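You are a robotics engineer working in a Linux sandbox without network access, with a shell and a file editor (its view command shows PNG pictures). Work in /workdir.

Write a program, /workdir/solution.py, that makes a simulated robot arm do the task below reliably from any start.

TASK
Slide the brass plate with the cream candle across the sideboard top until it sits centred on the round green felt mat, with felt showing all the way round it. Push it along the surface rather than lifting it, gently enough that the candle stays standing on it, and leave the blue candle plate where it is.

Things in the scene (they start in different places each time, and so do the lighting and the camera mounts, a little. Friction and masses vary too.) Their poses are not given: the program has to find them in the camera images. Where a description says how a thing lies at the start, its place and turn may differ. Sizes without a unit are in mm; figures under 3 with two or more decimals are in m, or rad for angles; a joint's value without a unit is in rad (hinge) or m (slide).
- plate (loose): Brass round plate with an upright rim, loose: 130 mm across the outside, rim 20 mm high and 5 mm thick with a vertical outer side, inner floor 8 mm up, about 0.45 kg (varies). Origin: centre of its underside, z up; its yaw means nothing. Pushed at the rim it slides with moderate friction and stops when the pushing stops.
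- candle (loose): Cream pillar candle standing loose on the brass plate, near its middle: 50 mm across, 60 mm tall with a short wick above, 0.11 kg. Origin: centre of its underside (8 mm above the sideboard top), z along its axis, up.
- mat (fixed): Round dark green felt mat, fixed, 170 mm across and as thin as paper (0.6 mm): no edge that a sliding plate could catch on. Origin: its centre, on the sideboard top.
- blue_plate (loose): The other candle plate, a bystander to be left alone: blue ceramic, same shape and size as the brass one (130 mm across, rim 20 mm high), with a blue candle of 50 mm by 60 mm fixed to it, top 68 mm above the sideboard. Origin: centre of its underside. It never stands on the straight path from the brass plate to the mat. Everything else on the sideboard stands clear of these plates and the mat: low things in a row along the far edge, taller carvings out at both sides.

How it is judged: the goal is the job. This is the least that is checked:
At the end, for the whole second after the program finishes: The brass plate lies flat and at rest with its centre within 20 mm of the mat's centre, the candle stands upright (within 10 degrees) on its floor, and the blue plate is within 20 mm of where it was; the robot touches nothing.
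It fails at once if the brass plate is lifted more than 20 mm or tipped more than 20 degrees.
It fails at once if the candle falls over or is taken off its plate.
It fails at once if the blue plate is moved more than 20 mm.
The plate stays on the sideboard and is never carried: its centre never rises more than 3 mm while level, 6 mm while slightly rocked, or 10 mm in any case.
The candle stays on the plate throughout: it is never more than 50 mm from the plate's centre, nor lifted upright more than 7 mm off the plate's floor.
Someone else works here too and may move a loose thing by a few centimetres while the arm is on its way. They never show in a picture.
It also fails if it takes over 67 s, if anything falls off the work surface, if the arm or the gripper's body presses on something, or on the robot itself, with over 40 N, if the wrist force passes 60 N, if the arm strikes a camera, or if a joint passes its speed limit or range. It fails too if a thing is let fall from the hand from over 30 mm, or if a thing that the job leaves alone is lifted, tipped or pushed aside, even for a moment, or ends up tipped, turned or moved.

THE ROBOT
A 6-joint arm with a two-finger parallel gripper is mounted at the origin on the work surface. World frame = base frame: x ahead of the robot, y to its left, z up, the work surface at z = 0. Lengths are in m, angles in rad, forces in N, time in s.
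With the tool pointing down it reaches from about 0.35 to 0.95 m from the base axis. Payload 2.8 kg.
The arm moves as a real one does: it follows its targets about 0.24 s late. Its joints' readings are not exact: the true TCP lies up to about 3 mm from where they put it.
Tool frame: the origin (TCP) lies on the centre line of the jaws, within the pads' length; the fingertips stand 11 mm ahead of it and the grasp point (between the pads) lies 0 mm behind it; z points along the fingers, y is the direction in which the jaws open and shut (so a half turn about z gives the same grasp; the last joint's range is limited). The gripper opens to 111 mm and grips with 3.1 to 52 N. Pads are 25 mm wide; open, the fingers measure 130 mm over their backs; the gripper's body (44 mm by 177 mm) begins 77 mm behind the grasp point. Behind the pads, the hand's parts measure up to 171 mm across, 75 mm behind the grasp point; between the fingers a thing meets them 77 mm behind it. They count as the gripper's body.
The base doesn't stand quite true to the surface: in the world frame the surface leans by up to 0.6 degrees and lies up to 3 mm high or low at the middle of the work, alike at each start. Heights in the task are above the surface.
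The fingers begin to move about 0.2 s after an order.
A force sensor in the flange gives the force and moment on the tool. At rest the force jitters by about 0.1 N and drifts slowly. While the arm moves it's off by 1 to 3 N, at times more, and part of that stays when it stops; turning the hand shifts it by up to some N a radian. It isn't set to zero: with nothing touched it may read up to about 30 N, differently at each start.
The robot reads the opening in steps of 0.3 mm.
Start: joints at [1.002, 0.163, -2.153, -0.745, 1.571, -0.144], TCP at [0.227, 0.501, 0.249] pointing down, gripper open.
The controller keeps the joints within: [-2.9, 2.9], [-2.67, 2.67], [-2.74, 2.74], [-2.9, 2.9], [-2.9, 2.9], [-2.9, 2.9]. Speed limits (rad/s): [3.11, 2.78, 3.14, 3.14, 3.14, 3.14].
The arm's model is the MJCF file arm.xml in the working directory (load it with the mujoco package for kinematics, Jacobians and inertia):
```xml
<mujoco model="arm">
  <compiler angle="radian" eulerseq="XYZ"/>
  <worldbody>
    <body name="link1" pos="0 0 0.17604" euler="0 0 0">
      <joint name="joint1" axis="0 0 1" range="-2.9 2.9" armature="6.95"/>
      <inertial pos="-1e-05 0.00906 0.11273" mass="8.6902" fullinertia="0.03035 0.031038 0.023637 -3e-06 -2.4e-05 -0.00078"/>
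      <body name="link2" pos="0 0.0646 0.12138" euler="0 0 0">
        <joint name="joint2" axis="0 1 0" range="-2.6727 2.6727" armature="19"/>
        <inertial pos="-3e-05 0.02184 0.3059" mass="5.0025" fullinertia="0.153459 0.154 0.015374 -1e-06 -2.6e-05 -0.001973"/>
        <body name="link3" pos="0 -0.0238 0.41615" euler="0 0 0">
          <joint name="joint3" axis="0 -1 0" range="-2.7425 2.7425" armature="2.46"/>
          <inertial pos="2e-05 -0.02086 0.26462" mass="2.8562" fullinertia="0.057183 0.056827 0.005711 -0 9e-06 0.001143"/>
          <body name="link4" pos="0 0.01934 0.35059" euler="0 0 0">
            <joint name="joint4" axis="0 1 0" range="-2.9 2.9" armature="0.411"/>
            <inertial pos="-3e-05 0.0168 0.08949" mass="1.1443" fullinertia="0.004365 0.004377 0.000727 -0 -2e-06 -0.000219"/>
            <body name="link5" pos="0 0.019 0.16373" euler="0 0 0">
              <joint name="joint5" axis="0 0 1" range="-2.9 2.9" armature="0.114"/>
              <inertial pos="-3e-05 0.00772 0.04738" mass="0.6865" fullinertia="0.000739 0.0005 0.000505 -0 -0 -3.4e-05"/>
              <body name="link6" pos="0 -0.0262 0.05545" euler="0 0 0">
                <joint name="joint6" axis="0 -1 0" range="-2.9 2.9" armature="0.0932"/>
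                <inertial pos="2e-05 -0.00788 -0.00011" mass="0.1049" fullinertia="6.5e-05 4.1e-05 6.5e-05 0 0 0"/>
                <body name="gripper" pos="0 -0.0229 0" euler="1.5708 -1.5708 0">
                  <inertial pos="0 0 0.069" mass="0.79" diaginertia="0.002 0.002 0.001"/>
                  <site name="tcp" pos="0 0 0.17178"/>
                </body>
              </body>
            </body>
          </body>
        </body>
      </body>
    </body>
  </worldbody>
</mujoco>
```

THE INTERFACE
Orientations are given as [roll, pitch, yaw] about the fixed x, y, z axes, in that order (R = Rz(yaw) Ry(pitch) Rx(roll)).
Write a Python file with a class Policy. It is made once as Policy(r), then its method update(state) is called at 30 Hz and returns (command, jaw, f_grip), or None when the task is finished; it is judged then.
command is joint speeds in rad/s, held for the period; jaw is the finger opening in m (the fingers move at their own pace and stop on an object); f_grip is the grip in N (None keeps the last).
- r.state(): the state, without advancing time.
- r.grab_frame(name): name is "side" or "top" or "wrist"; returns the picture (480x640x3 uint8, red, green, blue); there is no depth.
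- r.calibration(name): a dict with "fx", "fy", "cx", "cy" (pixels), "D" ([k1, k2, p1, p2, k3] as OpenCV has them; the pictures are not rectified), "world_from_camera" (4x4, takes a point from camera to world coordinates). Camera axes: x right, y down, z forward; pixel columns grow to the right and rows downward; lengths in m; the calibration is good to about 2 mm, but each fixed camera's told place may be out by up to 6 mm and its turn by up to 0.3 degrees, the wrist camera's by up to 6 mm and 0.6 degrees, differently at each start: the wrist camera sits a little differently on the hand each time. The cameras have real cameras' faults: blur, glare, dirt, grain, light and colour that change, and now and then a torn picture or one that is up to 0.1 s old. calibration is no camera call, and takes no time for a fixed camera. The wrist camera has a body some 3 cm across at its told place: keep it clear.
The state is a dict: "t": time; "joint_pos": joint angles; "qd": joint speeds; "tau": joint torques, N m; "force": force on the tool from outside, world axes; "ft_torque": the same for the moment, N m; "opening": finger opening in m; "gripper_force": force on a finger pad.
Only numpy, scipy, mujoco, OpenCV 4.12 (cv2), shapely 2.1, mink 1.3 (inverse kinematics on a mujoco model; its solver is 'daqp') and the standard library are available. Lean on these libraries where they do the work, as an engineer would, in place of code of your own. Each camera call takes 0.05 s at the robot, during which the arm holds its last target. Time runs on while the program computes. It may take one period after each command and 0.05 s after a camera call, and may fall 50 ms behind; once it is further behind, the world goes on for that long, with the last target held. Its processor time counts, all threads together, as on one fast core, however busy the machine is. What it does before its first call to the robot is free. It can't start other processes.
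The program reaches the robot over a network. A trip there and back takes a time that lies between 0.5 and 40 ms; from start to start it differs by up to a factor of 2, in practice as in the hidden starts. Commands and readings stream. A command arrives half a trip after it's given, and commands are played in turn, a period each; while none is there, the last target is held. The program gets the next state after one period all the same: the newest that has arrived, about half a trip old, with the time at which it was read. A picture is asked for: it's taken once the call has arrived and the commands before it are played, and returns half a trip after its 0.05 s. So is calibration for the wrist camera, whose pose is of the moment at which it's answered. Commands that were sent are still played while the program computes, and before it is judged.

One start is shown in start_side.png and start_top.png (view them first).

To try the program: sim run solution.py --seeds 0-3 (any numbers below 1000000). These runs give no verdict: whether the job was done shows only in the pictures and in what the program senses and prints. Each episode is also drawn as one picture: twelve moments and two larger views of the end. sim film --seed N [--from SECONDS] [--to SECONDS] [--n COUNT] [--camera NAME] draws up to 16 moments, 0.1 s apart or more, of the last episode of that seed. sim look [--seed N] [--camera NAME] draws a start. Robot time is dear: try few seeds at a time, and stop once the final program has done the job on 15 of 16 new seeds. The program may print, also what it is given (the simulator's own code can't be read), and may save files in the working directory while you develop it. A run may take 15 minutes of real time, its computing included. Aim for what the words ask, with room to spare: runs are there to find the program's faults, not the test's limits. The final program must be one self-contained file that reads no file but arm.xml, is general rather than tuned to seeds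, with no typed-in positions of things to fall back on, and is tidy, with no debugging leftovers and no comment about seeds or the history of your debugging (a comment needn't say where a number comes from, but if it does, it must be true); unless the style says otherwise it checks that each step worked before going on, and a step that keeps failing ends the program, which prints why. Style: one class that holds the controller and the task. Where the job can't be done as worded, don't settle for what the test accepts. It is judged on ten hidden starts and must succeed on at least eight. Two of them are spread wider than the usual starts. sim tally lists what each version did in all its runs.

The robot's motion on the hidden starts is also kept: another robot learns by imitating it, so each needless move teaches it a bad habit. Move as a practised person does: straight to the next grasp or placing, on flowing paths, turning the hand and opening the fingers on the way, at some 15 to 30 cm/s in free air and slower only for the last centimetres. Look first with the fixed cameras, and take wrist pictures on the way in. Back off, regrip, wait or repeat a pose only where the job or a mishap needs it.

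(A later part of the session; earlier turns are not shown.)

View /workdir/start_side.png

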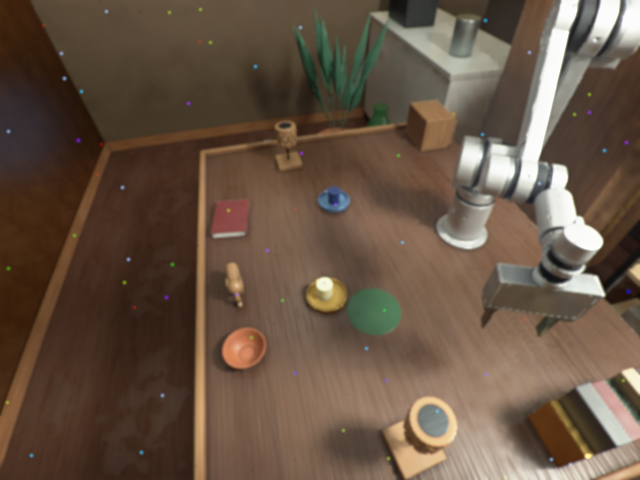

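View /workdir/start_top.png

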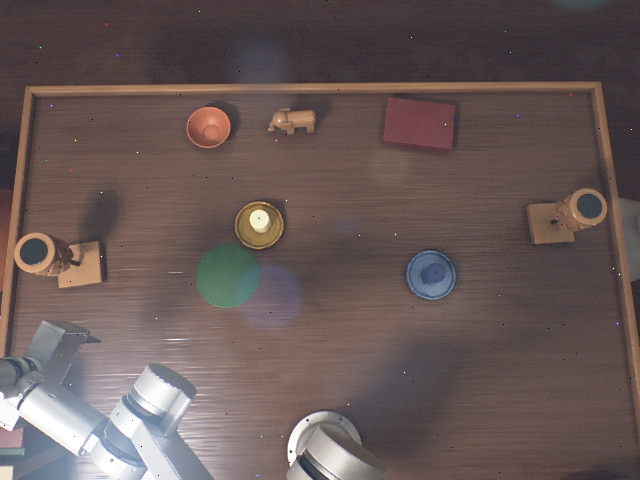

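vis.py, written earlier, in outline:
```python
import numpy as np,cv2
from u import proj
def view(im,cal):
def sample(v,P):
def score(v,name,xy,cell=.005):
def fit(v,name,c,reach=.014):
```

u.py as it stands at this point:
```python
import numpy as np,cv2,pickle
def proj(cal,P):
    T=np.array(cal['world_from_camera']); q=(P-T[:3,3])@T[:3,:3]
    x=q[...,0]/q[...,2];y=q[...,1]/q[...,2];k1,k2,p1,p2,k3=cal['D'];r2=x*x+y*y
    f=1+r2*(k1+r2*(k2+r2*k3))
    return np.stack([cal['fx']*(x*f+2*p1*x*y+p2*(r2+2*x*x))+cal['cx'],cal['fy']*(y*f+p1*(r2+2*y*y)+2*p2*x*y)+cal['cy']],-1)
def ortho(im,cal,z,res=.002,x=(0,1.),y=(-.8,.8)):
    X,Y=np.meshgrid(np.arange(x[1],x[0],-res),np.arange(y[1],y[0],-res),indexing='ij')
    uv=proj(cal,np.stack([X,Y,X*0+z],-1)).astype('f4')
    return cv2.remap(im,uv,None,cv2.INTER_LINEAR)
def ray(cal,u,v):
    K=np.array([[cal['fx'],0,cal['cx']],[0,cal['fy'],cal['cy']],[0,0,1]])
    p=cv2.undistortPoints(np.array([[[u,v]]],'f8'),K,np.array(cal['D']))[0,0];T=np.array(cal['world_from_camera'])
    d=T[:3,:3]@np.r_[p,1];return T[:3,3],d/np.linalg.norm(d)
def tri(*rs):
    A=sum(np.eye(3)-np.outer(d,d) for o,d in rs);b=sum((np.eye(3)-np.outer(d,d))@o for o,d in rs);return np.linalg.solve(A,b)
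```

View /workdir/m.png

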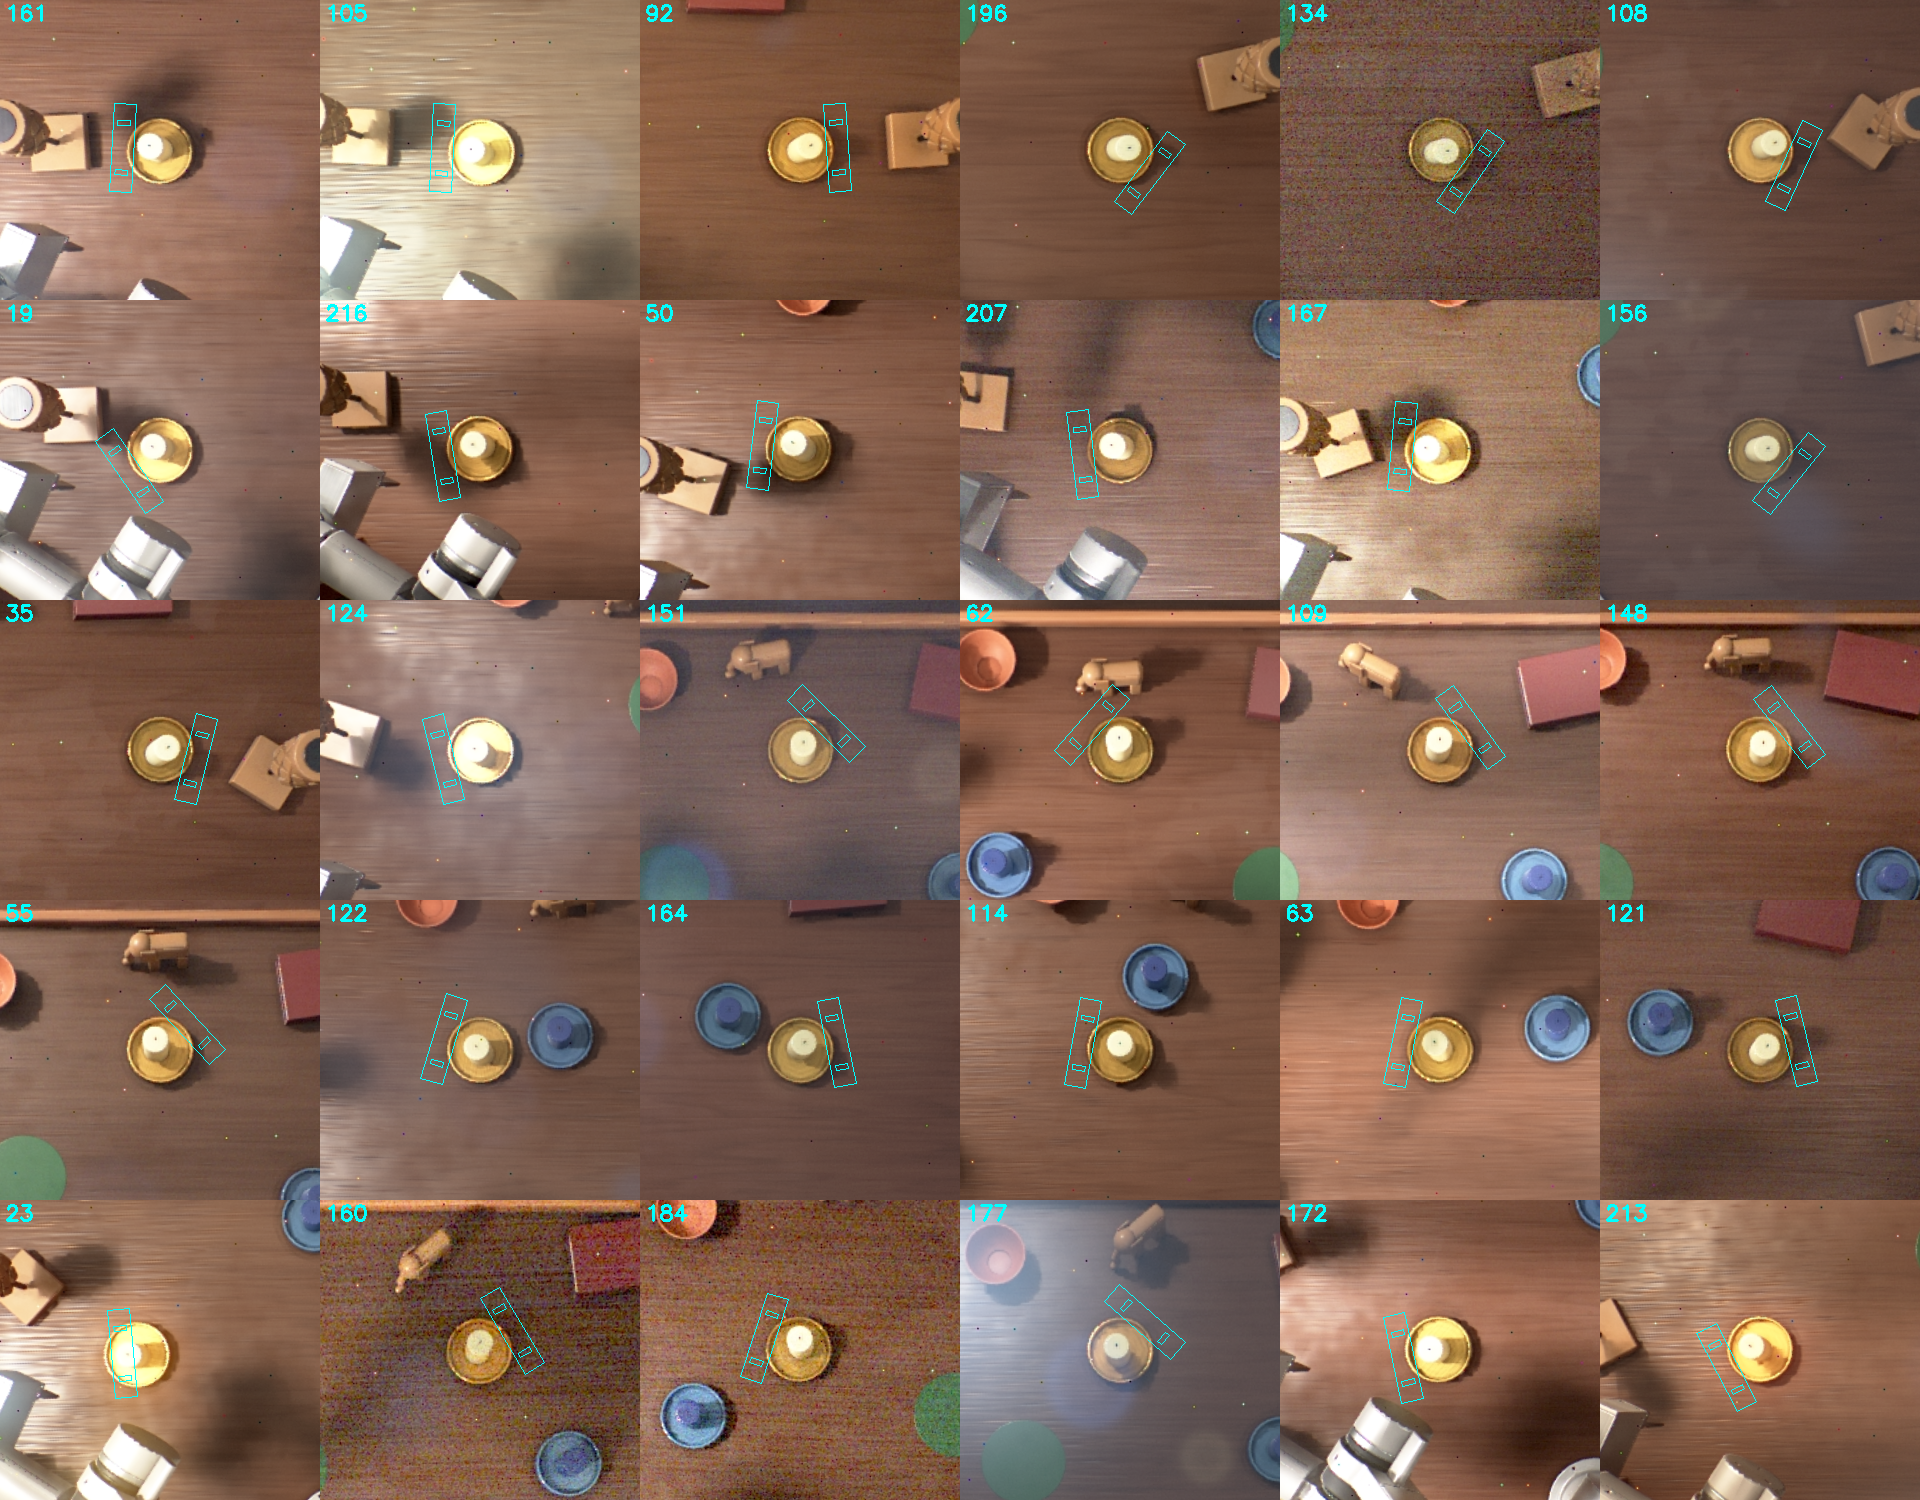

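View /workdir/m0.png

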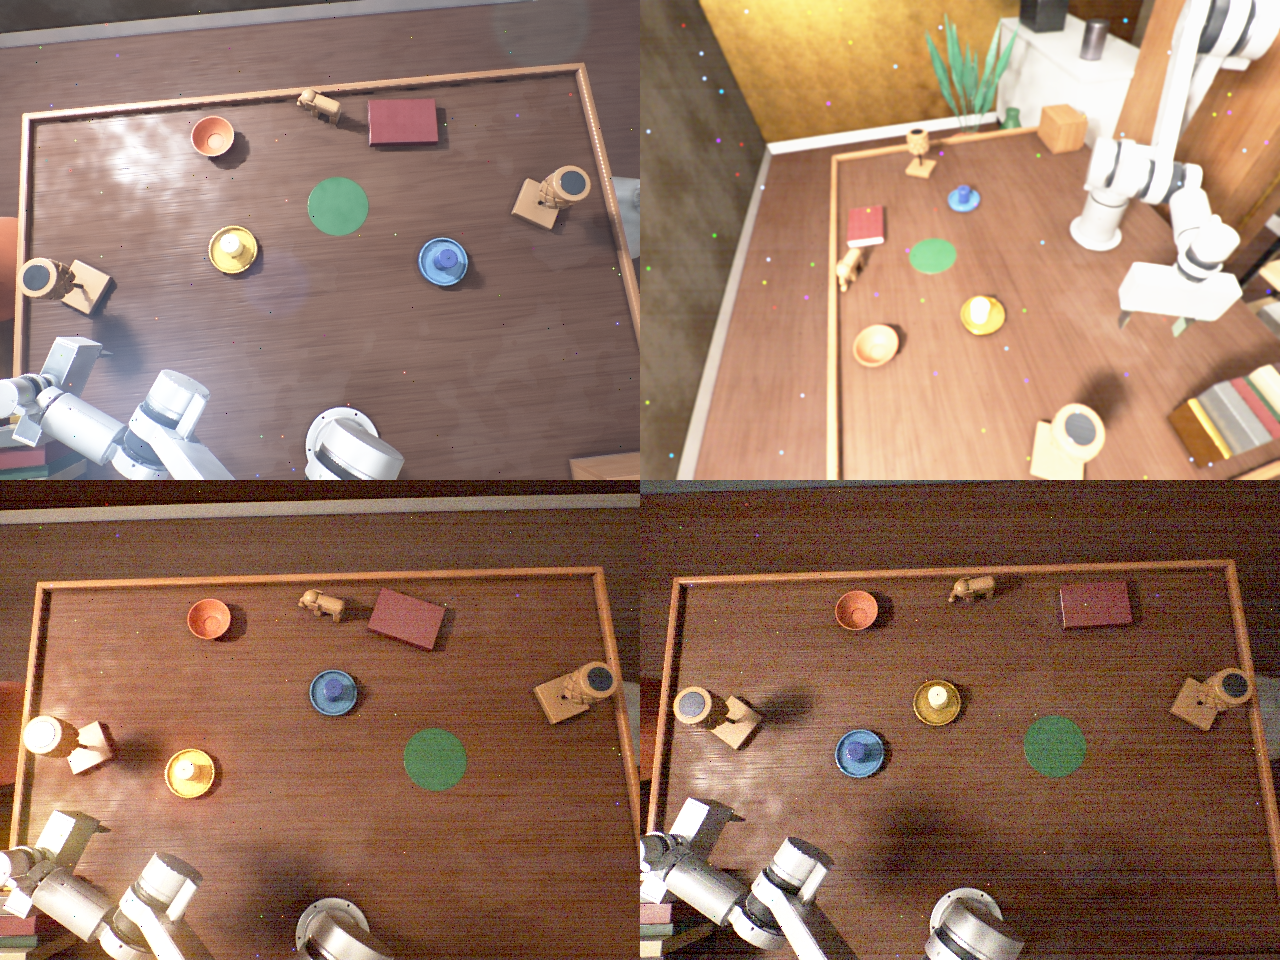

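```bash
cd /workdir; cat > t3.py <<'E'
from vis import *
import vis,pickle,glob
np.set_printoptions(precision=3,suppress=True,linewidth=150)
L=pickle.load(open('data/looks.pkl','rb'));R=pickle.load(open('data/pos.pkl','rb'))
items=[]
for s,(im,cal) in sorted(L.items()):
    c=R[s]['plate']
    if s==86:
        from u import ray
        o,d=ray(cal,190,293);c=(o-d*o[2]/d[2])[:2]
    items.append((s,view(im,cal),c))
for f in sorted(glob.glob('data/s*.pkl')):
    d=pickle.load(open(f,'rb'));vs=[view(d[c][0],d[c+'_cal']) for c in('top','side')]
    c=find(vs,'plate')[0]
    if 's5' in f:
        from u import ray
        o,e=ray(d['top_cal'],233,250);c=(o-e*o[2]/e[2])[:2]
    items+=[(f+'t',vs[0],c),(f+'s',vs[1],c)]
def maps(v):
    g=np.arange(-18,19)*.005;r=np.hypot(*np.meshgrid(g,g));F=lambda c,k:cv2.filter2D(c,-1,(k/k.sum()).astype('f4'))
    c=sample(v,np.dstack([XY,X*0+.01]))[0];c2=sample(v,np.dstack([XY,X*0+.05]))[0]
    out=F(c,(r>.068)&(r<.087));ring=F(c,(r>.035)&(r<.062))
    return np.dstack([ring-out,F(c2,r<.02)-out])
M=[maps(v) for _,v,_ in items]
def ev(f,name):
    o=[]
    for (s,v,c),m in zip(items,M):
        sc=f(m);D=np.linalg.norm(XY-c,axis=2);near=np.where(D<.05,sc,-9)
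        o.append((sc[D>.09].max()/near.max(),near.max(),D.flat[near.argmax()],s))
    print(name,[(round(float(x[0]),2),x[3]) for x in sorted(o,key=lambda x:-x[0])[:6]],'min',min(x[1] for x in o),'off',np.sort([x[2] for x in o])[-4:])
lin=lambda w:(lambda m:m@np.array(w,'f4'))
ev(lin([0,1,-1,0,0,0]),'gb')
ev(lin([0,1,-1,0,.3,0]),'gb+c')
ev(lin([-.3,1.3,-1,0,.3,0]),'gb+c')
ev(lin([0,1,-1,0,.5,0]),'gb+c')
ev(lin([0,1,-1,0,0,.3]),'gb+cb')
ev(lin([0,1,-1,0,.2,.3]),'gb+cb')
for a in([0,1,-1],[0,1.3,-1],[-.4,1.5,-1],[.2,1,-1]):
  for b in ([0,.5,0],[0,.3,.3]):
    ev(lambda m:np.sqrt(np.maximum(m[...,:3]@np.array(a,'f4'),0)*np.maximum(m[...,3:]@np.array(b,'f4'),0)),str((a,b)))
E
python t3.py
```

```text
gb [(0.7, 105), (0.69, 86), (0.69, 'data/s1.pkls'), (0.68, 'data/s9.pkls'), (0.61, 124), (0.59, 'data/s5.pkls')] min 0.12911987 off [0.011 0.011 0.013 0.025]
gb+c [(1.1, 'data/s5.pkls'), (0.85, 23), (0.7, 'data/s8.pkls'), (0.7, 'data/s6.pkls'), (0.69, 'data/s9.pkls'), (0.67, 105)] min 0.2522524 off [0.011 0.011 0.011 0.05 ]
gb+c [(0.88, 'data/s5.pkls'), (0.67, 23), (0.66, 'data/s8.pkls'), (0.62, 'data/s6.pkls'), (0.61, 'data/s9.pkls'), (0.61, 124)] min 0.31563675 off [0.011 0.011 0.011 0.05 ]
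gb+c [(1.38, 'data/s5.pkls'), (0.85, 23), (0.76, 105), (0.76, 'data/s8.pkls'), (0.76, 'data/s7.pkls'), (0.75, 'data/s6.pkls')] min 0.37110424 off [0.011 0.011 0.011 0.05 ]
gb+cb [(0.82, 'data/s5.pkls'), (0.68, 'data/s1.pklt'), (0.62, 86), (0.62, 'data/s6.pkls'), (0.61, 124), (0.59, 'data/s9.pkls')] min 0.3374984 off [0.011 0.011 0.011 0.05 ]
gb+cb [(1.11, 'data/s5.pkls'), (0.81, 'data/s1.pklt'), (0.73, 124), (0.71, 86), (0.68, 'data/s6.pkls'), (0.67, 'data/s8.pkls')] min 0.41961938 off [0.011 0.011 0.011 0.05 ]
([0, 1, -1], [0, 0.5, 0]) [(0.87, 23), (0.67, 'data/s9.pkls'), (0.67, 'data/s6.pkls'), (0.66, 'data/s8.pkls'), (0.66, 105), (0.59, 'data/s5.pkls')] min 0.14797927 off [0.01  0.011 0.011 0.05 ]
([0, 1, -1], [0, 0.3, 0.3]) [(0.73, 23), (0.64, 'data/s6.pkls'), (0.63, 'data/s9.pkls'), (0.61, 'data/s8.pkls'), (0.55, 105), (0.53, 'data/s1.pklt')] min 0.1805405 off [0.01  0.011 0.011 0.05 ]
([0, 1.3, -1], [0, 0.5, 0]) [(0.93, 'data/s5.pkls'), (0.82, 'data/s6.pkls'), (0.78, 'data/s8.pkls'), (0.72, 'data/s9.pkls'), (0.67, 37), (0.65, 'data/s2.pkls')] min 0.23881821 off [0.011 0.011 0.011 0.05 ]
([0, 1.3, -1], [0, 0.3, 0.3]) [(0.82, 'data/s5.pkls'), (0.78, 'data/s6.pkls'), (0.72, 'data/s8.pkls'), (0.68, 'data/s9.pkls'), (0.64, 177), (0.63, 124)] min 0.26229244 off [0.011 0.011 0.011 0.05 ]
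([-0.4, 1.5, -1], [0, 0.5, 0]) [(0.67, 'data/s8.pkls'), (0.64, 177), (0.63, 'data/s5.pkls'), (0.62, 'data/s6.pkls'), (0.6, 'data/s9.pkls'), (0.6, 56)] min 0.22033438 off [0.011 0.011 0.011 0.05 ]
([-0.4, 1.5, -1], [0, 0.3, 0.3]) [(0.68, 177), (0.6, 'data/s8.pkls'), (0.59, 'data/s5.pkls'), (0.59, 'data/s6.pkls'), (0.57, 72), (0.56, 'data/s9.pkls')] min 0.24199176 off [0.011 0.011 0.011 0.05 ]
([0.2, 1, -1], [0, 0.5, 0]) [(1.0, 'data/s5.pkls'), (0.84, 'data/s6.pkls'), (0.79, 'data/s8.pkls'), (0.76, 23), (0.76, 'data/s9.pkls'), (0.72, 105)] min 0.19497792 off [0.011 0.011 0.011 0.05 ]
([0.2, 1, -1], [0, 0.3, 0.3]) [(0.87, 'data/s5.pkls'), (0.79, 'data/s6.pkls'), (0.73, 'data/s8.pkls'), (0.71, 'data/s9.pkls'), (0.65, 23), (0.63, 'data/s2.pkls')] min 0.2378807 off [0.011 0.011 0.011 0.05 ]
```

```bash
cd /workdir; cat > solution.py <<'E'
"""Slide the brass candle plate onto the felt mat.

The two half-open fingers form a cradle behind the plate's rim, so the plate centres itself
between them and follows the hand.  The fixed cameras find the plates and the mat.  The wrist
camera, which rides ahead of the fingers, finds the plate again on the way down and measures
the plate against the mat near the end of the push.

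A hand pose is [x, y, z, heading, lean]: the point midway between the fingertips, the direction
the wrist camera's side of the hand faces, and how far the top of the hand leans that way.
"""
import cv2
import mink
import mujoco
import numpy as np
from scipy.interpolate import BPoly
from scipy.optimize import least_squares
from scipy.spatial.transform import Rotation

DT = 1 / 30
JOINT_SPEED = 2.3
SETTLE_TICKS = 10

PLATE_R, RIM_H, MAT_R = 0.065, 0.020, 0.085
TIP_AHEAD, PAD_HALF, FINGER_THICK = 0.011, 0.0125, 0.010

JAW, GRIP = 0.090, 40.0
LEAN = np.radians(10)       # keeps the hand's body away from what stands behind the plate
PUSH_Z = 0.011              # fingertips at about half the rim's height
CLEAR_Z = 0.095             # fingertips above the candles
CRADLE = np.sqrt(PLATE_R ** 2 - JAW ** 2 / 4) + PAD_HALF + 0.002  # fingertips to plate centre
RUN_UP = 0.018              # the fingers come down this far short of the rim
INNER_REACH = 0.42          # nearer to the base the elbow is almost folded shut
MAX_TWIST = 2.55            # heading, counted from straight away from the base

FREE_SPEED, PUSH_SPEED, TOUCH_SPEED, TURN_SPEED = 0.28, 0.13, 0.035, 1.7
FREE_ACCEL, PUSH_ACCEL = 0.6, 0.2
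BUMP_FORCE = 12.0
CENTRED = 0.008
MAX_TRIES = 3

# Colours are weights on log(red, green, blue).  A disc differs from the surface around it by
# "tint", its middle by "core", and its outline is a step in "edge".
DISCS = {
    "plate": dict(radius=PLATE_R, height=RIM_H, tint=(-0.3, 1.3, -1), core=(0, 0.05, 0.15),
                  edge=(-0.2, 1.5, -1)),
    "mat": dict(radius=MAT_R, height=0.0, tint=(-1, 1.4, -0.4), core=(0, 0, 0), edge=(-1, 1, 0)),
    "blue": dict(radius=PLATE_R, height=RIM_H, tint=(-0.5, -0.5, 1), core=(0, 0, 0),
                 edge=(-1, 0, 1)),
}
CELL = 0.005
MIN_CONTRAST = 0.07
RAYS = 60
PICTURE_AGE = 0.05


class Policy:
    def __init__(self, r):
        self.r = r
        model = mujoco.MjModel.from_xml_path("arm.xml")
        self.target = mink.Configuration(model)
        self.measured = mink.Configuration(model)
        self.task = mink.FrameTask("tcp", "site", position_cost=1.0, orientation_cost=0.1)
        self.limits = [
            mink.ConfigurationLimit(model, min_distance_from_limits=0.04),
            mink.VelocityLimit(model, {model.joint(i).name: JOINT_SPEED for i in range(6)})]

        self.state = r.state()
        self.target.update(self.state["joint_pos"])
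        self.cameras = {name: r.calibration(name) for name in ("top", "side", "wrist")}
        hand = self.hand_frame(self.state["joint_pos"])
        self.hand_from_camera = np.linalg.inv(hand) @ self.cameras["wrist"]["world_from_camera"]
        self.pose = self.hand_pose(hand)
        self.jaw = self.state["opening"]
        self.place = {}
        self.steps = self.job()

    def update(self, state):
        self.state = state
        command = next(self.steps, None)
        return None if command is None else (command, self.jaw, GRIP)

    # ------------------------------------------------------------------ task

    def job(self):
        if not self.survey():
            print("Stopped: the fixed cameras do not show both plates and the mat.")
            return
        for _ in range(MAX_TRIES):
            trouble = (yield from self.approach()) or (yield from self.push())
            yield from self.withdraw()
            miss = self.inspect()
            if miss is None:
                print("Stopped: no camera shows the brass plate any more.")
                return
            if miss < CENTRED:
                print(f"Done: the plate is {miss * 1000:.1f} mm from the mat's centre.")
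                return
            print(f"The plate is {miss * 1000:.0f} mm off: {trouble or 'the push missed'}.")
        print(f"Stopped: the plate is not centred after {MAX_TRIES} tries.")

    def survey(self):
        """Find both plates and the mat with the fixed cameras."""
        area = self.grid(np.array([0.52, 0.0]), 0.38, 0.62)
        for _ in range(MAX_TRIES):
            views = [self.look("top"), self.look("side")]
            free = np.ones(area.shape[:2], bool)
            for name in ("blue", "mat", "plate"):
                score = np.mean([self.contrast(view, name, area) for view in views], axis=0) * free
                peak = area[np.unravel_index(score.argmax(), score.shape)]
                found = self.fuse(views, name, peak) if score.max() > MIN_CONTRAST else None
                if found is None:
                    break
                self.place[name] = found
                free &= np.linalg.norm(area - found, axis=2) > MAT_R
            else:
                return True
        return False

    def approach(self):
        """Swing over the plate and come down behind it.  Returns what went wrong, if anything."""
        landing = self.landing_pose()
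        path = self.swing(landing)
        along = self.arc_length(path)
        limit = np.minimum(FREE_SPEED, TOUCH_SPEED + 1.8 * (path[:, 2] - PUSH_Z))
        limit = self.speed_limits(path, along, limit, FREE_ACCEL)
        looks = [along[-1] - height for height in (0.135, 0.055)]
        self.jaw = JAW
        shift, wanted = np.zeros(5), np.zeros(5)
        s = speed = 0.0
        rest_force = None
        while s < along[-1]:
            if looks and s >= looks[0]:
                looks.pop(0)
                for _ in range(1 if looks else 2 * MAX_TRIES):
                    moved = self.refind_plate()
                    if not looks:
                        self.refind_blue()
                    wanted = self.landing_pose() - landing
                    if looks or (moved is not None and moved < 0.008
                                 and np.linalg.norm((wanted - shift)[:2]) < 0.010):
                        break
                    yield from self.glide(self.at(path, along, s) + wanted)
                    shift, speed = wanted.copy(), 0.0
                else:
                    return "the wrist camera did not show the plate at rest"
                if not looks:
                    rest_force = self.state["force"]
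            speed = min(speed + FREE_ACCEL * DT, np.interp(s, along, limit))
            s += speed * DT
            shift += 0.15 * (wanted - shift)
            yield self.servo(self.at(path, along, s) + shift)
            if rest_force is not None and self.bumped(rest_force):
                return "a finger came down on something"
        return None

    def push(self):
        """Push the plate along its route onto the mat.  Returns what went wrong, if anything."""
        path = self.push_path()
        along = self.arc_length(path)
        limit = np.where(along < RUN_UP + 0.006, TOUCH_SPEED, PUSH_SPEED)
        limit = self.speed_limits(path, along, limit, PUSH_ACCEL, stop=False)
        end = along[-1]
        forward = self.direction(path[-1, 3])
        path = np.vstack([path, path[-1] + np.r_[0.03 * forward, 0, 0, 0]])
        along, limit = np.append(along, end + 0.03), np.append(limit, limit[-1])
        looks = [left for left in (0.045, 0.012) if end - left > RUN_UP + 0.012]
        if end > 0.25:
            looks.insert(0, end - 0.09)
        goal = self.place["mat"].copy()
        nominal_end = end
        shift, sideways = self.pose - path[0], np.zeros(5)
        rest_force = self.state["force"]
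        s = speed = 0.0
        while s < end:
            if looks and end - s <= looks[0]:
                looks.pop(0)
                if not self.track_push(near_mat=end - s < MAT_R):
                    return "the plate left the fingers"
                error = self.place["mat"] - goal
                end = min(nominal_end + error @ forward, along[-1])
                sideways[:2] = error - (error @ forward) * forward
            braking = 0.012 + 1.5 * (end - s)
            speed = min(speed + PUSH_ACCEL * DT, np.interp(s, along, limit), braking)
            s += max(0.0, min(speed * DT, end - s))
            step = sideways - shift
            shift += step * min(0.2, 0.4 * speed * DT / (np.linalg.norm(step[:2]) + 1e-9))
            yield self.servo(self.at(path, along, s) + shift)
            if self.bumped(rest_force):
                return "the push met too much resistance"
        for _ in range(SETTLE_TICKS // 2):
            yield self.servo(self.pose)
        return None

    def withdraw(self):
        """Ease back off the rim and rise clear of the candle."""
        back = np.r_[-0.016 * self.direction(self.pose[3]), 0, 0, 0]
        up = np.array([0, 0, max(0.0, CLEAR_Z - self.pose[2]), 0, 0])
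        yield from self.glide(self.pose + back + 0.3 * up, self.pose + 0.5 * back + up, first=back)

    def inspect(self):
        """How far the plate lies from the mat's centre; None if it is not to be seen."""
        for _ in range(2):
            view = self.look("wrist")
            plate = self.locate(view, "plate", self.cradle(view["pose"]), 0.05)
            if plate is not None:
                mat = self.locate_mat(view, plate)
                self.place["plate"] = plate[0]
                if mat is not None:
                    self.place["mat"] = mat
                return np.linalg.norm(self.place["mat"] - plate[0])
        views = [self.look("top"), self.look("side")]
        for view in views:
            plate = self.locate(view, "plate", self.place["plate"], 0.25)
            if plate is not None:
                self.place["plate"] = plate[0]
                return np.linalg.norm(self.place["mat"] - plate[0])
        return None

    def refind_plate(self):
        """Update the plate's place from the wrist.  Returns how far it shifted; None if unseen."""
        found = self.locate(self.look("wrist"), "plate", self.place["plate"], 0.07)
        if found is None:
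            return None
        moved = np.linalg.norm(found[0] - self.place["plate"])
        self.place["plate"] = found[0]
        return moved

    def refind_blue(self):
        """Look at the blue plate again if a small move could bring it into the way."""
        if np.linalg.norm(self.route() - self.place["blue"], axis=1).min() > 2 * PLATE_R + 0.09:
            return
        for camera in ("top", "side"):
            found = self.locate(self.look(camera), "blue", self.place["blue"], 0.06)
            if found is not None:
                if np.linalg.norm(found[0] - self.place["blue"]) > 0.015:
                    self.place["blue"] = found[0]
                return

    def track_push(self, near_mat):
        """Check that the plate sits in the cradle and, near the mat, measure what is left to go."""
        for _ in range(2):
            view = self.look("wrist")
            cradle = self.cradle(view["pose"])
            plate = self.locate(view, "plate", cradle, 0.03)
            if plate is not None and np.linalg.norm(plate[0] - cradle) < 0.02:
                self.place["plate"] = cradle
                mat = self.locate_mat(view, plate) if near_mat else None
                if mat is not None:
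                    self.place["mat"] = cradle + mat - plate[0]
                return True
        return False

    # -------------------------------------------------------------- planning

    def route(self):
        """Points for the plate's centre: straight to the mat, bowed as far as clearance needs."""
        start, end, blue = (complex(*self.place[name]) for name in ("plate", "mat", "blue"))
        chord = end - start
        bows = np.linspace(-1, 1, 31)
        first, second = (b.reshape(-1, 1) for b in np.meshgrid(*[0.7 * bows * abs(bows)] * 2))

        def curves(first, second, count):
            u = np.linspace(0, 1, count)
            return start + chord * (u + 3j * u * (1 - u) * (first * (1 - u) + second * u))

        def shortfall(distance, wanted):
            return np.maximum(0, wanted - distance).max(axis=1)

        points = curves(first, second, 25)
        ahead = np.gradient(points, axis=1, edge_order=2)
        ahead /= abs(ahead)
        tips = points - CRADLE * ahead
        tips[:, 0] -= RUN_UP * ahead[:, 0]
        fingers = np.hstack([tips + side * (JAW + FINGER_THICK) / 2 * ahead for side in (1j, -1j)])
        room = min(2 * PLATE_R + 0.045, abs(start - blue), abs(end - blue))
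        cost = (abs(np.diff(points)).sum(axis=1)
                + 0.02 * (np.angle(ahead[:, 1:] / ahead[:, :-1]) ** 2).sum(axis=1) * 25
                + 30 * shortfall(abs(points - blue), room)
                + 30 * shortfall(abs(fingers - blue), PLATE_R + PAD_HALF + 0.025)
                + 3 * shortfall(abs(tips), INNER_REACH)
                + 5 * shortfall(-abs(points), -max(abs(start), abs(end))))
        best = cost.argmin()
        points = curves(first[best], second[best], 80)
        return np.c_[points.real, points.imag]

    def push_path(self):
        """Hand poses from the landing behind the plate to the end of the push."""
        route = self.route()
        ahead = np.gradient(route, axis=0, edge_order=2)
        heading = np.unwrap(np.arctan2(ahead[:, 1], ahead[:, 0]))
        outward = np.arctan2(route[:, 1], route[:, 0])
        heading -= 2 * np.pi * np.round((heading[0] - outward[0]) / (2 * np.pi))
        heading = np.clip(heading, outward - MAX_TWIST, outward + MAX_TWIST)
        ahead = self.direction(heading).T
        run_up = route[0] - np.linspace(RUN_UP, 0, 10, endpoint=False)[:, None] * ahead[0]
        tips = np.vstack([run_up - CRADLE * ahead[0], route - CRADLE * ahead])
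        heading = np.r_[np.full(len(run_up), heading[0]), heading]
        return np.c_[tips, np.full(len(tips), PUSH_Z), heading, np.full(len(tips), LEAN)]

    def landing_pose(self):
        return self.push_path()[0]

    def swing(self, landing):
        """One curve that stays high until it is over the plate, then sinks along the fingers."""
        start, end = self.pose[:3], landing[:3]
        axis = np.r_[np.tan(LEAN) * self.direction(landing[3]), 1.0]
        above = end + max(start[2], 0.2) * axis
        middle = (start + above) / 2
        middle[2] = above[2]
        reach = np.linalg.norm(middle[:2])
        middle[:2] *= 1 + 2.4 * max(0.0, INNER_REACH - reach) / reach
        controls = np.array([start, middle, above, end + 0.16 * axis, end])
        points = BPoly(controls[:, None], [0, 1])(np.linspace(0, 1, 200))
        along = self.arc_length(points)
        turned = self.ease(along / (along[-1] - 0.13))
        return np.c_[points, self.pose[3:] + turned[:, None] * (landing[3:] - self.pose[3:])]

    def speed_limits(self, path, along, limit, accel, stop=True):
        """Lower the speed limits along a path to what turning and braking allow."""
        twist = path[:, 3] - np.arctan2(path[:, 1], path[:, 0])
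        limit = np.minimum(limit, TURN_SPEED / (abs(np.gradient(twist, along)) + 1e-9))
        if stop:
            limit[-1] = 0.015
        energy = limit ** 2 + 2 * accel * along
        return np.sqrt(np.minimum.accumulate(energy[::-1])[::-1] - 2 * accel * along)

    @staticmethod
    def arc_length(path):
        return np.r_[0, np.cumsum(np.linalg.norm(np.diff(path[:, :3], axis=0), axis=1))]

    @staticmethod
    def at(path, along, s):
        return np.array([np.interp(s, along, column) for column in path.T])

    @staticmethod
    def ease(u):
        u = np.clip(u, 0, 1)
        return u * u * (3 - 2 * u)

    @staticmethod
    def direction(heading):
        return np.array([np.cos(heading), np.sin(heading)])

    def cradle(self, pose):
        """Where the centre of a plate that touches both fingers lies."""
        return pose[:2] + CRADLE * self.direction(pose[3])

    # ---------------------------------------------------------------- motion

    def servo(self, pose):
        """Joint speeds that bring the arm's target to a hand pose within one period."""
        self.pose = pose
        turn = Rotation.from_euler("xyz", [np.pi, pose[4], pose[3]]).as_matrix()
        self.task.set_target(mink.SE3.from_rotation_and_translation(
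            mink.SO3.from_matrix(turn), pose[:3] - TIP_AHEAD * turn[:, 2]))
        speeds = mink.solve_ik(self.target, [self.task], DT, "daqp", 1e-6, limits=self.limits)
        self.target.integrate_inplace(speeds, DT)
        return speeds

    def glide(self, *poses, first=0.0):
        """A short smooth move to the last pose, drawn towards the others, then let the arm settle."""
        controls = np.array([self.pose, self.pose + first, *poses])
        change = abs(poses[-1] - self.pose)
        seconds = 0.2 + max(np.linalg.norm(change[:3]) / 0.15, change[3] / 1.0)
        curve = BPoly(controls[:, None], [0, 1])
        for u in np.linspace(0, 1, int(seconds / DT) + 1)[1:]:
            yield self.servo(curve(self.ease(u)))
        for _ in range(SETTLE_TICKS):
            yield self.servo(self.pose)

    def bumped(self, rest_force):
        return np.linalg.norm(self.state["force"] - rest_force) > BUMP_FORCE

    def hand_frame(self, joints):
        self.measured.update(joints)
        return self.measured.get_transform_frame_to_world("tcp", "site").as_matrix()

    @staticmethod
    def hand_pose(frame):
        _, lean, heading = Rotation.from_matrix(frame[:3, :3]).as_euler("xyz")
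        return np.r_[frame[:3, 3] + TIP_AHEAD * frame[:3, 2], heading, lean]

    # ---------------------------------------------------------------- vision

    def look(self, camera):
        """A picture with its calibration and a mask of the pixels that the hand does not hide."""
        image = cv2.medianBlur(self.r.grab_frame(camera), 3)
        view = dict(self.cameras[camera], image=image, mask=np.ones(image.shape[:2], np.uint8))
        if camera == "wrist":
            state = self.r.state()
            hand = self.hand_frame(state["joint_pos"] - PICTURE_AGE * state["qd"])
            view.update(world_from_camera=hand @ self.hand_from_camera, pose=self.hand_pose(hand))
            gap = state["opening"] / 2 - 0.005
            parts = [([-0.018, 0.018], [side * gap, side * (gap + 0.022)], [-0.075, 0.013])
                     for side in (1, -1)] + [([-0.022, 0.028], [-0.09, 0.09], [-0.12, -0.075])]
            for part in parts:
                corners = np.array(np.meshgrid(*part)).reshape(3, -1).T
                pixels = self.project(view, corners @ hand[:3, :3].T + hand[:3, 3])
                cv2.fillConvexPoly(view["mask"], cv2.convexHull(pixels.astype(np.int32)), 0)
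        return view

    @staticmethod
    def project(view, points):
        """Pixels of world points (OpenCV's lens model, quicker than projectPoints on a grid)."""
        frame = view["world_from_camera"]
        local = (points - frame[:3, 3]) @ frame[:3, :3]
        depth = np.maximum(local[..., 2], 1e-3)
        x, y = local[..., 0] / depth, local[..., 1] / depth
        k1, k2, p1, p2, k3 = view["D"]
        rr = np.minimum(x * x + y * y, 2.0)
        scale = 1 + rr * (k1 + rr * (k2 + rr * k3))
        u = x * scale + 2 * p1 * x * y + p2 * (rr + 2 * x * x)
        v = y * scale + 2 * p2 * x * y + p1 * (rr + 2 * y * y)
        return np.stack([view["fx"] * u + view["cx"], view["fy"] * v + view["cy"]], axis=-1)

    def sample(self, view, xy, z):
        """Log colours at a 2-D array of world points, and which of the points are in sight."""
        points = np.dstack([xy, np.broadcast_to(z, xy.shape[:2])])
        pixels = self.project(view, points).astype(np.float32)
        colours = cv2.remap(view["image"], pixels, None, cv2.INTER_LINEAR).astype(np.float32)
        seen = cv2.remap(view["mask"], pixels, None, cv2.INTER_NEAREST).astype(np.float32)
        return np.log(colours + 25), seen

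    @staticmethod
    def grid(centre, half_x, half_y):
        axes = [np.arange(-round(half / CELL), round(half / CELL) + 1) * CELL
                for half in (half_x, half_y)]
        return centre + np.dstack(np.meshgrid(*axes, indexing="ij"))

    def contrast(self, view, name, area):
        """For each cell of a grid, how much it looks like the centre of the named disc."""
        disc = DISCS[name]
        radius = disc["radius"]
        distance = np.linalg.norm(self.grid(0.0, radius + 0.02, radius + 0.02), axis=2)

        def mean(colours, seen, inner, outer):
            ring = ((distance >= inner) & (distance < outer)).astype(np.float32)
            sums = cv2.filter2D(np.dstack([colours * seen[..., None], seen]), -1, ring / ring.sum(),
                                borderType=cv2.BORDER_CONSTANT)
            return sums[..., :3] / np.maximum(sums[..., 3:], 1e-3), sums[..., 3]

        low = self.sample(view, area, disc["height"] / 2)
        inside, inside_seen = mean(*low, 0.033, radius - 0.003)
        around, around_seen = mean(*low, radius + 0.003, radius + 0.022)
        score = (inside - around) @ disc["tint"]
        if any(disc["core"]):
            core, core_seen = mean(*self.sample(view, area, 0.05), 0, 0.02)
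            score += (core - around) @ disc["core"] * np.minimum(1, 2 * core_seen)
        return score * (np.minimum(inside_seen, around_seen) > 0.2)

    def outline(self, view, name, centre, scale=None):
        """Fit a circle to a disc's edge near a guess.  Returns centre and apparent scale, or None.

        With the scale given, only the centre is fitted.
        """
        disc = DISCS[name]
        eye = view["world_from_camera"][:2, 3]
        normals = self.direction(np.linspace(0, 2 * np.pi, 3 * RAYS, endpoint=False)).T
        step_filter = np.array([[0.3, 0.7, 1, 1, 0.7, 0, -0.7, -1, -1, -0.7, -0.3]]) / 3.7
        radius = disc["radius"] * (scale or 1.0)
        stiffness = 0.5 if scale is None else 30.0
        for reach in (16, 7):
            offsets = np.arange(-reach - 5, reach + 6)
            wall_in_sight = normals @ (eye - centre) > radius
            colours, seen = self.sample(
                view, centre + normals[:, None] * (radius + offsets / 1000)[:, None],
                np.where(wall_in_sight, 0.0, disc["height"])[:, None])
            profiles = (colours @ disc["edge"]).reshape(RAYS, 3, -1).mean(axis=1)
            seen = seen.reshape(RAYS, 3, -1).min(axis=1)
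            steps = cv2.filter2D(profiles, -1, step_filter) * cv2.erode(seen, np.ones((1, 11)))
            steps = steps[:, 5:-5]
            used = steps.max(axis=1) > 0.04
            if used.sum() < 8:
                return None
            rows = np.vstack([np.c_[normals[1::3], np.ones(RAYS)][used], [0, 0, stiffness]])
            edges = np.r_[offsets[5:-5][steps.argmax(axis=1)][used], 0]
            weights = np.ones(len(edges))
            fit = least_squares(lambda x: rows @ x - edges, np.zeros(3), lambda x: rows,
                                loss="cauchy", f_scale=1.5, xtol=1e-3, ftol=1e-3)
            centre, radius = centre + fit.x[:2] / 1000, radius + fit.x[2] / 1000
        agreeing = abs(fit.fun[:-1]) < 3
        self.debug = (int(used.sum()), int(agreeing.sum()))
        if agreeing.sum() < (18 if scale is None else 10) or abs(radius / disc["radius"] - 1) > 0.13:
            return None
        return centre, radius / disc["radius"]

    def locate(self, view, name, guess, reach):
        """Centre and apparent scale of a disc within reach of a guess, or None."""
        half = reach + DISCS[name]["radius"] + 0.02
        area = self.grid(guess, half, half)
        score = self.contrast(view, name, area) * (np.linalg.norm(area - guess, axis=2) < reach)
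        if score.max() < MIN_CONTRAST:
            return None
        return self.outline(view, name, area[np.unravel_index(score.argmax(), score.shape)])

    def locate_mat(self, view, plate):
        """The mat's centre from the felt that shows round the plate in a wrist picture, or None."""
        found = self.outline(view, "mat", self.place["mat"], scale=plate[1])
        return None if found is None else found[0]

    def fuse(self, views, name, guess):
        """A disc's centre from the top and side pictures, or None; the top one counts for more."""
        fits = [(self.outline(view, name, guess), weight) for view, weight in zip(views, (2, 1))]
        fits = [(fit[0], weight) for fit, weight in fits if fit is not None]
        if not fits:
            return None
        centres, weights = zip(*fits)
        return np.average(centres, axis=0, weights=weights)
E
cat > devtail.py <<'E'

import pickle, time as _time
_Base = Policy
class Policy(_Base):
    def __init__(s, r):
        s.log = dict(ticks=[], views=[], ev=[])
        super().__init__(r)
    def look(s, camera):
        t0=s.r.state()['t']
        v = super().look(camera)
        st=s.r.state()
        s.log['views'].append(dict(v, camera=camera, t0=t0, st=st, place=dict(s.place), cmd=s.pose.copy()))
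        return v
    def outline(s, view, name, centre, scale=None):
        s.debug=None
        o = super().outline(view, name, centre, scale)
        if 'pose' in view or s.state['t']>1:
            print('t=%.2f'%s.state['t'], name, 'z=%.3f'%view['pose'][2] if 'pose' in view else 'fixed', None if o is None else (np.round((o[0]-s.place[name])*1e3,1), round(float(o[1]),3)), s.debug,
              ('rel cradle', np.round((o[0]-s.cradle(view['pose']))@np.c_[s.direction(view['pose'][3]),s.direction(view['pose'][3]+np.pi/2)]*1e3,1)) if o is not None and 'pose' in view else '')
        return o
    def survey(s):
        ok=super().survey(); print({k:np.round(v,4) for k,v in s.place.items()}); return ok
    def update(s, st):
        t=_time.process_time()
        out = super().update(st)
        s.log['ticks'].append(dict(st, pose=s.pose.copy(), q=s.target.q.copy(), act=s.hand_pose(s.hand_frame(st['joint_pos'])), cpu=_time.process_time()-t))
        if out is None:
            s.log['cams']=s.cameras
            s.log['end']={c:s.r.grab_frame(c) for c in ('top','side','wrist')}
            pickle.dump(s.log, open('data/last.pkl', 'wb'))
        return out
E
cat > run.sh <<'E'
#!/bin/bash
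cat solution.py devtail.py > dev.py
for s in "$@"; do rm -f data/last.pkl; sim run dev.py --seeds $s; mv data/last.pkl data/run$s.pkl; done
E
chmod +x run.sh
cat > fake.py <<'E'
import pickle,numpy as np,solution as S
d0=pickle.load(open('data/s7.pkl','rb'))
class R:
    def __init__(s,d=d0):s.d=d
    def state(s):return s.d['st']
    def calibration(s,n):return s.d[n+'_cal']
    def grab_frame(s,n):return s.d[n][0]
E
cat > t4.py <<'E'
from fake import *
import glob,time,cv2
np.set_printoptions(precision=3,suppress=True,linewidth=150)
for f in sorted(glob.glob('data/s*.pkl')):
    p=S.Policy(R(pickle.load(open(f,'rb'))));t=time.process_time();print(f,p.survey(),p.place,time.process_time()-t)
L=pickle.load(open('data/looks.pkl','rb'));P=pickle.load(open('data/pos.pkl','rb'));out={}
for s,(im,cal) in sorted(L.items()):
    p=S.Policy(R(dict(d0,top=[im],side=[im],top_cal=cal,side_cal=cal)));ok=p.survey()
    e=[np.linalg.norm(p.place[n]-P[s][n]) for n in p.place]
    if not ok or max(e)>.006:print(s,ok,np.array(e),p.debug)
    if ok: out[s]=p.place
pickle.dump(out,open('data/pos2.pkl','wb'))
E
python t4.py
```

```text
data/s0.pkl True {'blue': array([0.459, 0.229]), 'mat': array([ 0.423, -0.251]), 'plate': array([0.603, 0.028])} 0.14925138699999996
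data/s1.pkl True {'blue': array([0.435, 0.304]), 'mat': array([ 0.455, -0.286]), 'plate': array([0.716, 0.033])} 0.14755813699999987
data/s11.pkl True {'blue': array([ 0.39, -0.29]), 'mat': array([0.422, 0.279]), 'plate': array([0.585, 0.044])} 0.14739289700000002
data/s12.pkl True {'blue': array([0.651, 0.017]), 'mat': array([ 0.428, -0.288]), 'plate': array([0.389, 0.238])} 0.14661696699999993
data/s2.pkl True {'blue': array([ 0.639, -0.055]), 'mat': array([0.439, 0.268]), 'plate': array([ 0.459, -0.192])} 0.1476808570000001
data/s3.pkl True {'blue': array([ 0.464, -0.311]), 'mat': array([0.626, 0.025]), 'plate': array([0.462, 0.301])} 0.14732397600000002
data/s5.pkl True {'blue': array([ 0.435, -0.315]), 'mat': array([ 0.621, -0.053]), 'plate': array([0.525, 0.241])} 0.14925321699999983
data/s6.pkl True {'blue': array([0.469, 0.277]), 'mat': array([0.629, 0.022]), 'plate': array([ 0.525, -0.348])} 0.1560999999999999
data/s7.pkl True {'blue': array([ 0.438, -0.285]), 'mat': array([0.645, 0.035]), 'plate': array([0.446, 0.395])} 0.15303433899999996
data/s8.pkl True {'blue': array([0.43 , 0.316]), 'mat': array([ 0.631, -0.052]), 'plate': array([ 0.503, -0.14 ])} 0.15518155899999986
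data/s9.pkl True {'blue': array([0.483, 0.268]), 'mat': array([ 0.458, -0.256]), 'plate': array([ 0.718, -0.097])} 0.15557950999999992
23 True [0.    0.    0.046] (60, 30)
34 True [0.    0.    0.006] (60, 60)
71 True [0.    0.    0.007] (60, 60)
86 True [0.    0.677 0.814] (60, 54)
131 True [0.    0.    0.006] (60, 58)
156 True [0.007 0.    0.   ] (60, 60)
184 True [0.    0.039 0.004] (60, 47)
189 True [0.    0.    0.006] (60, 60)
```

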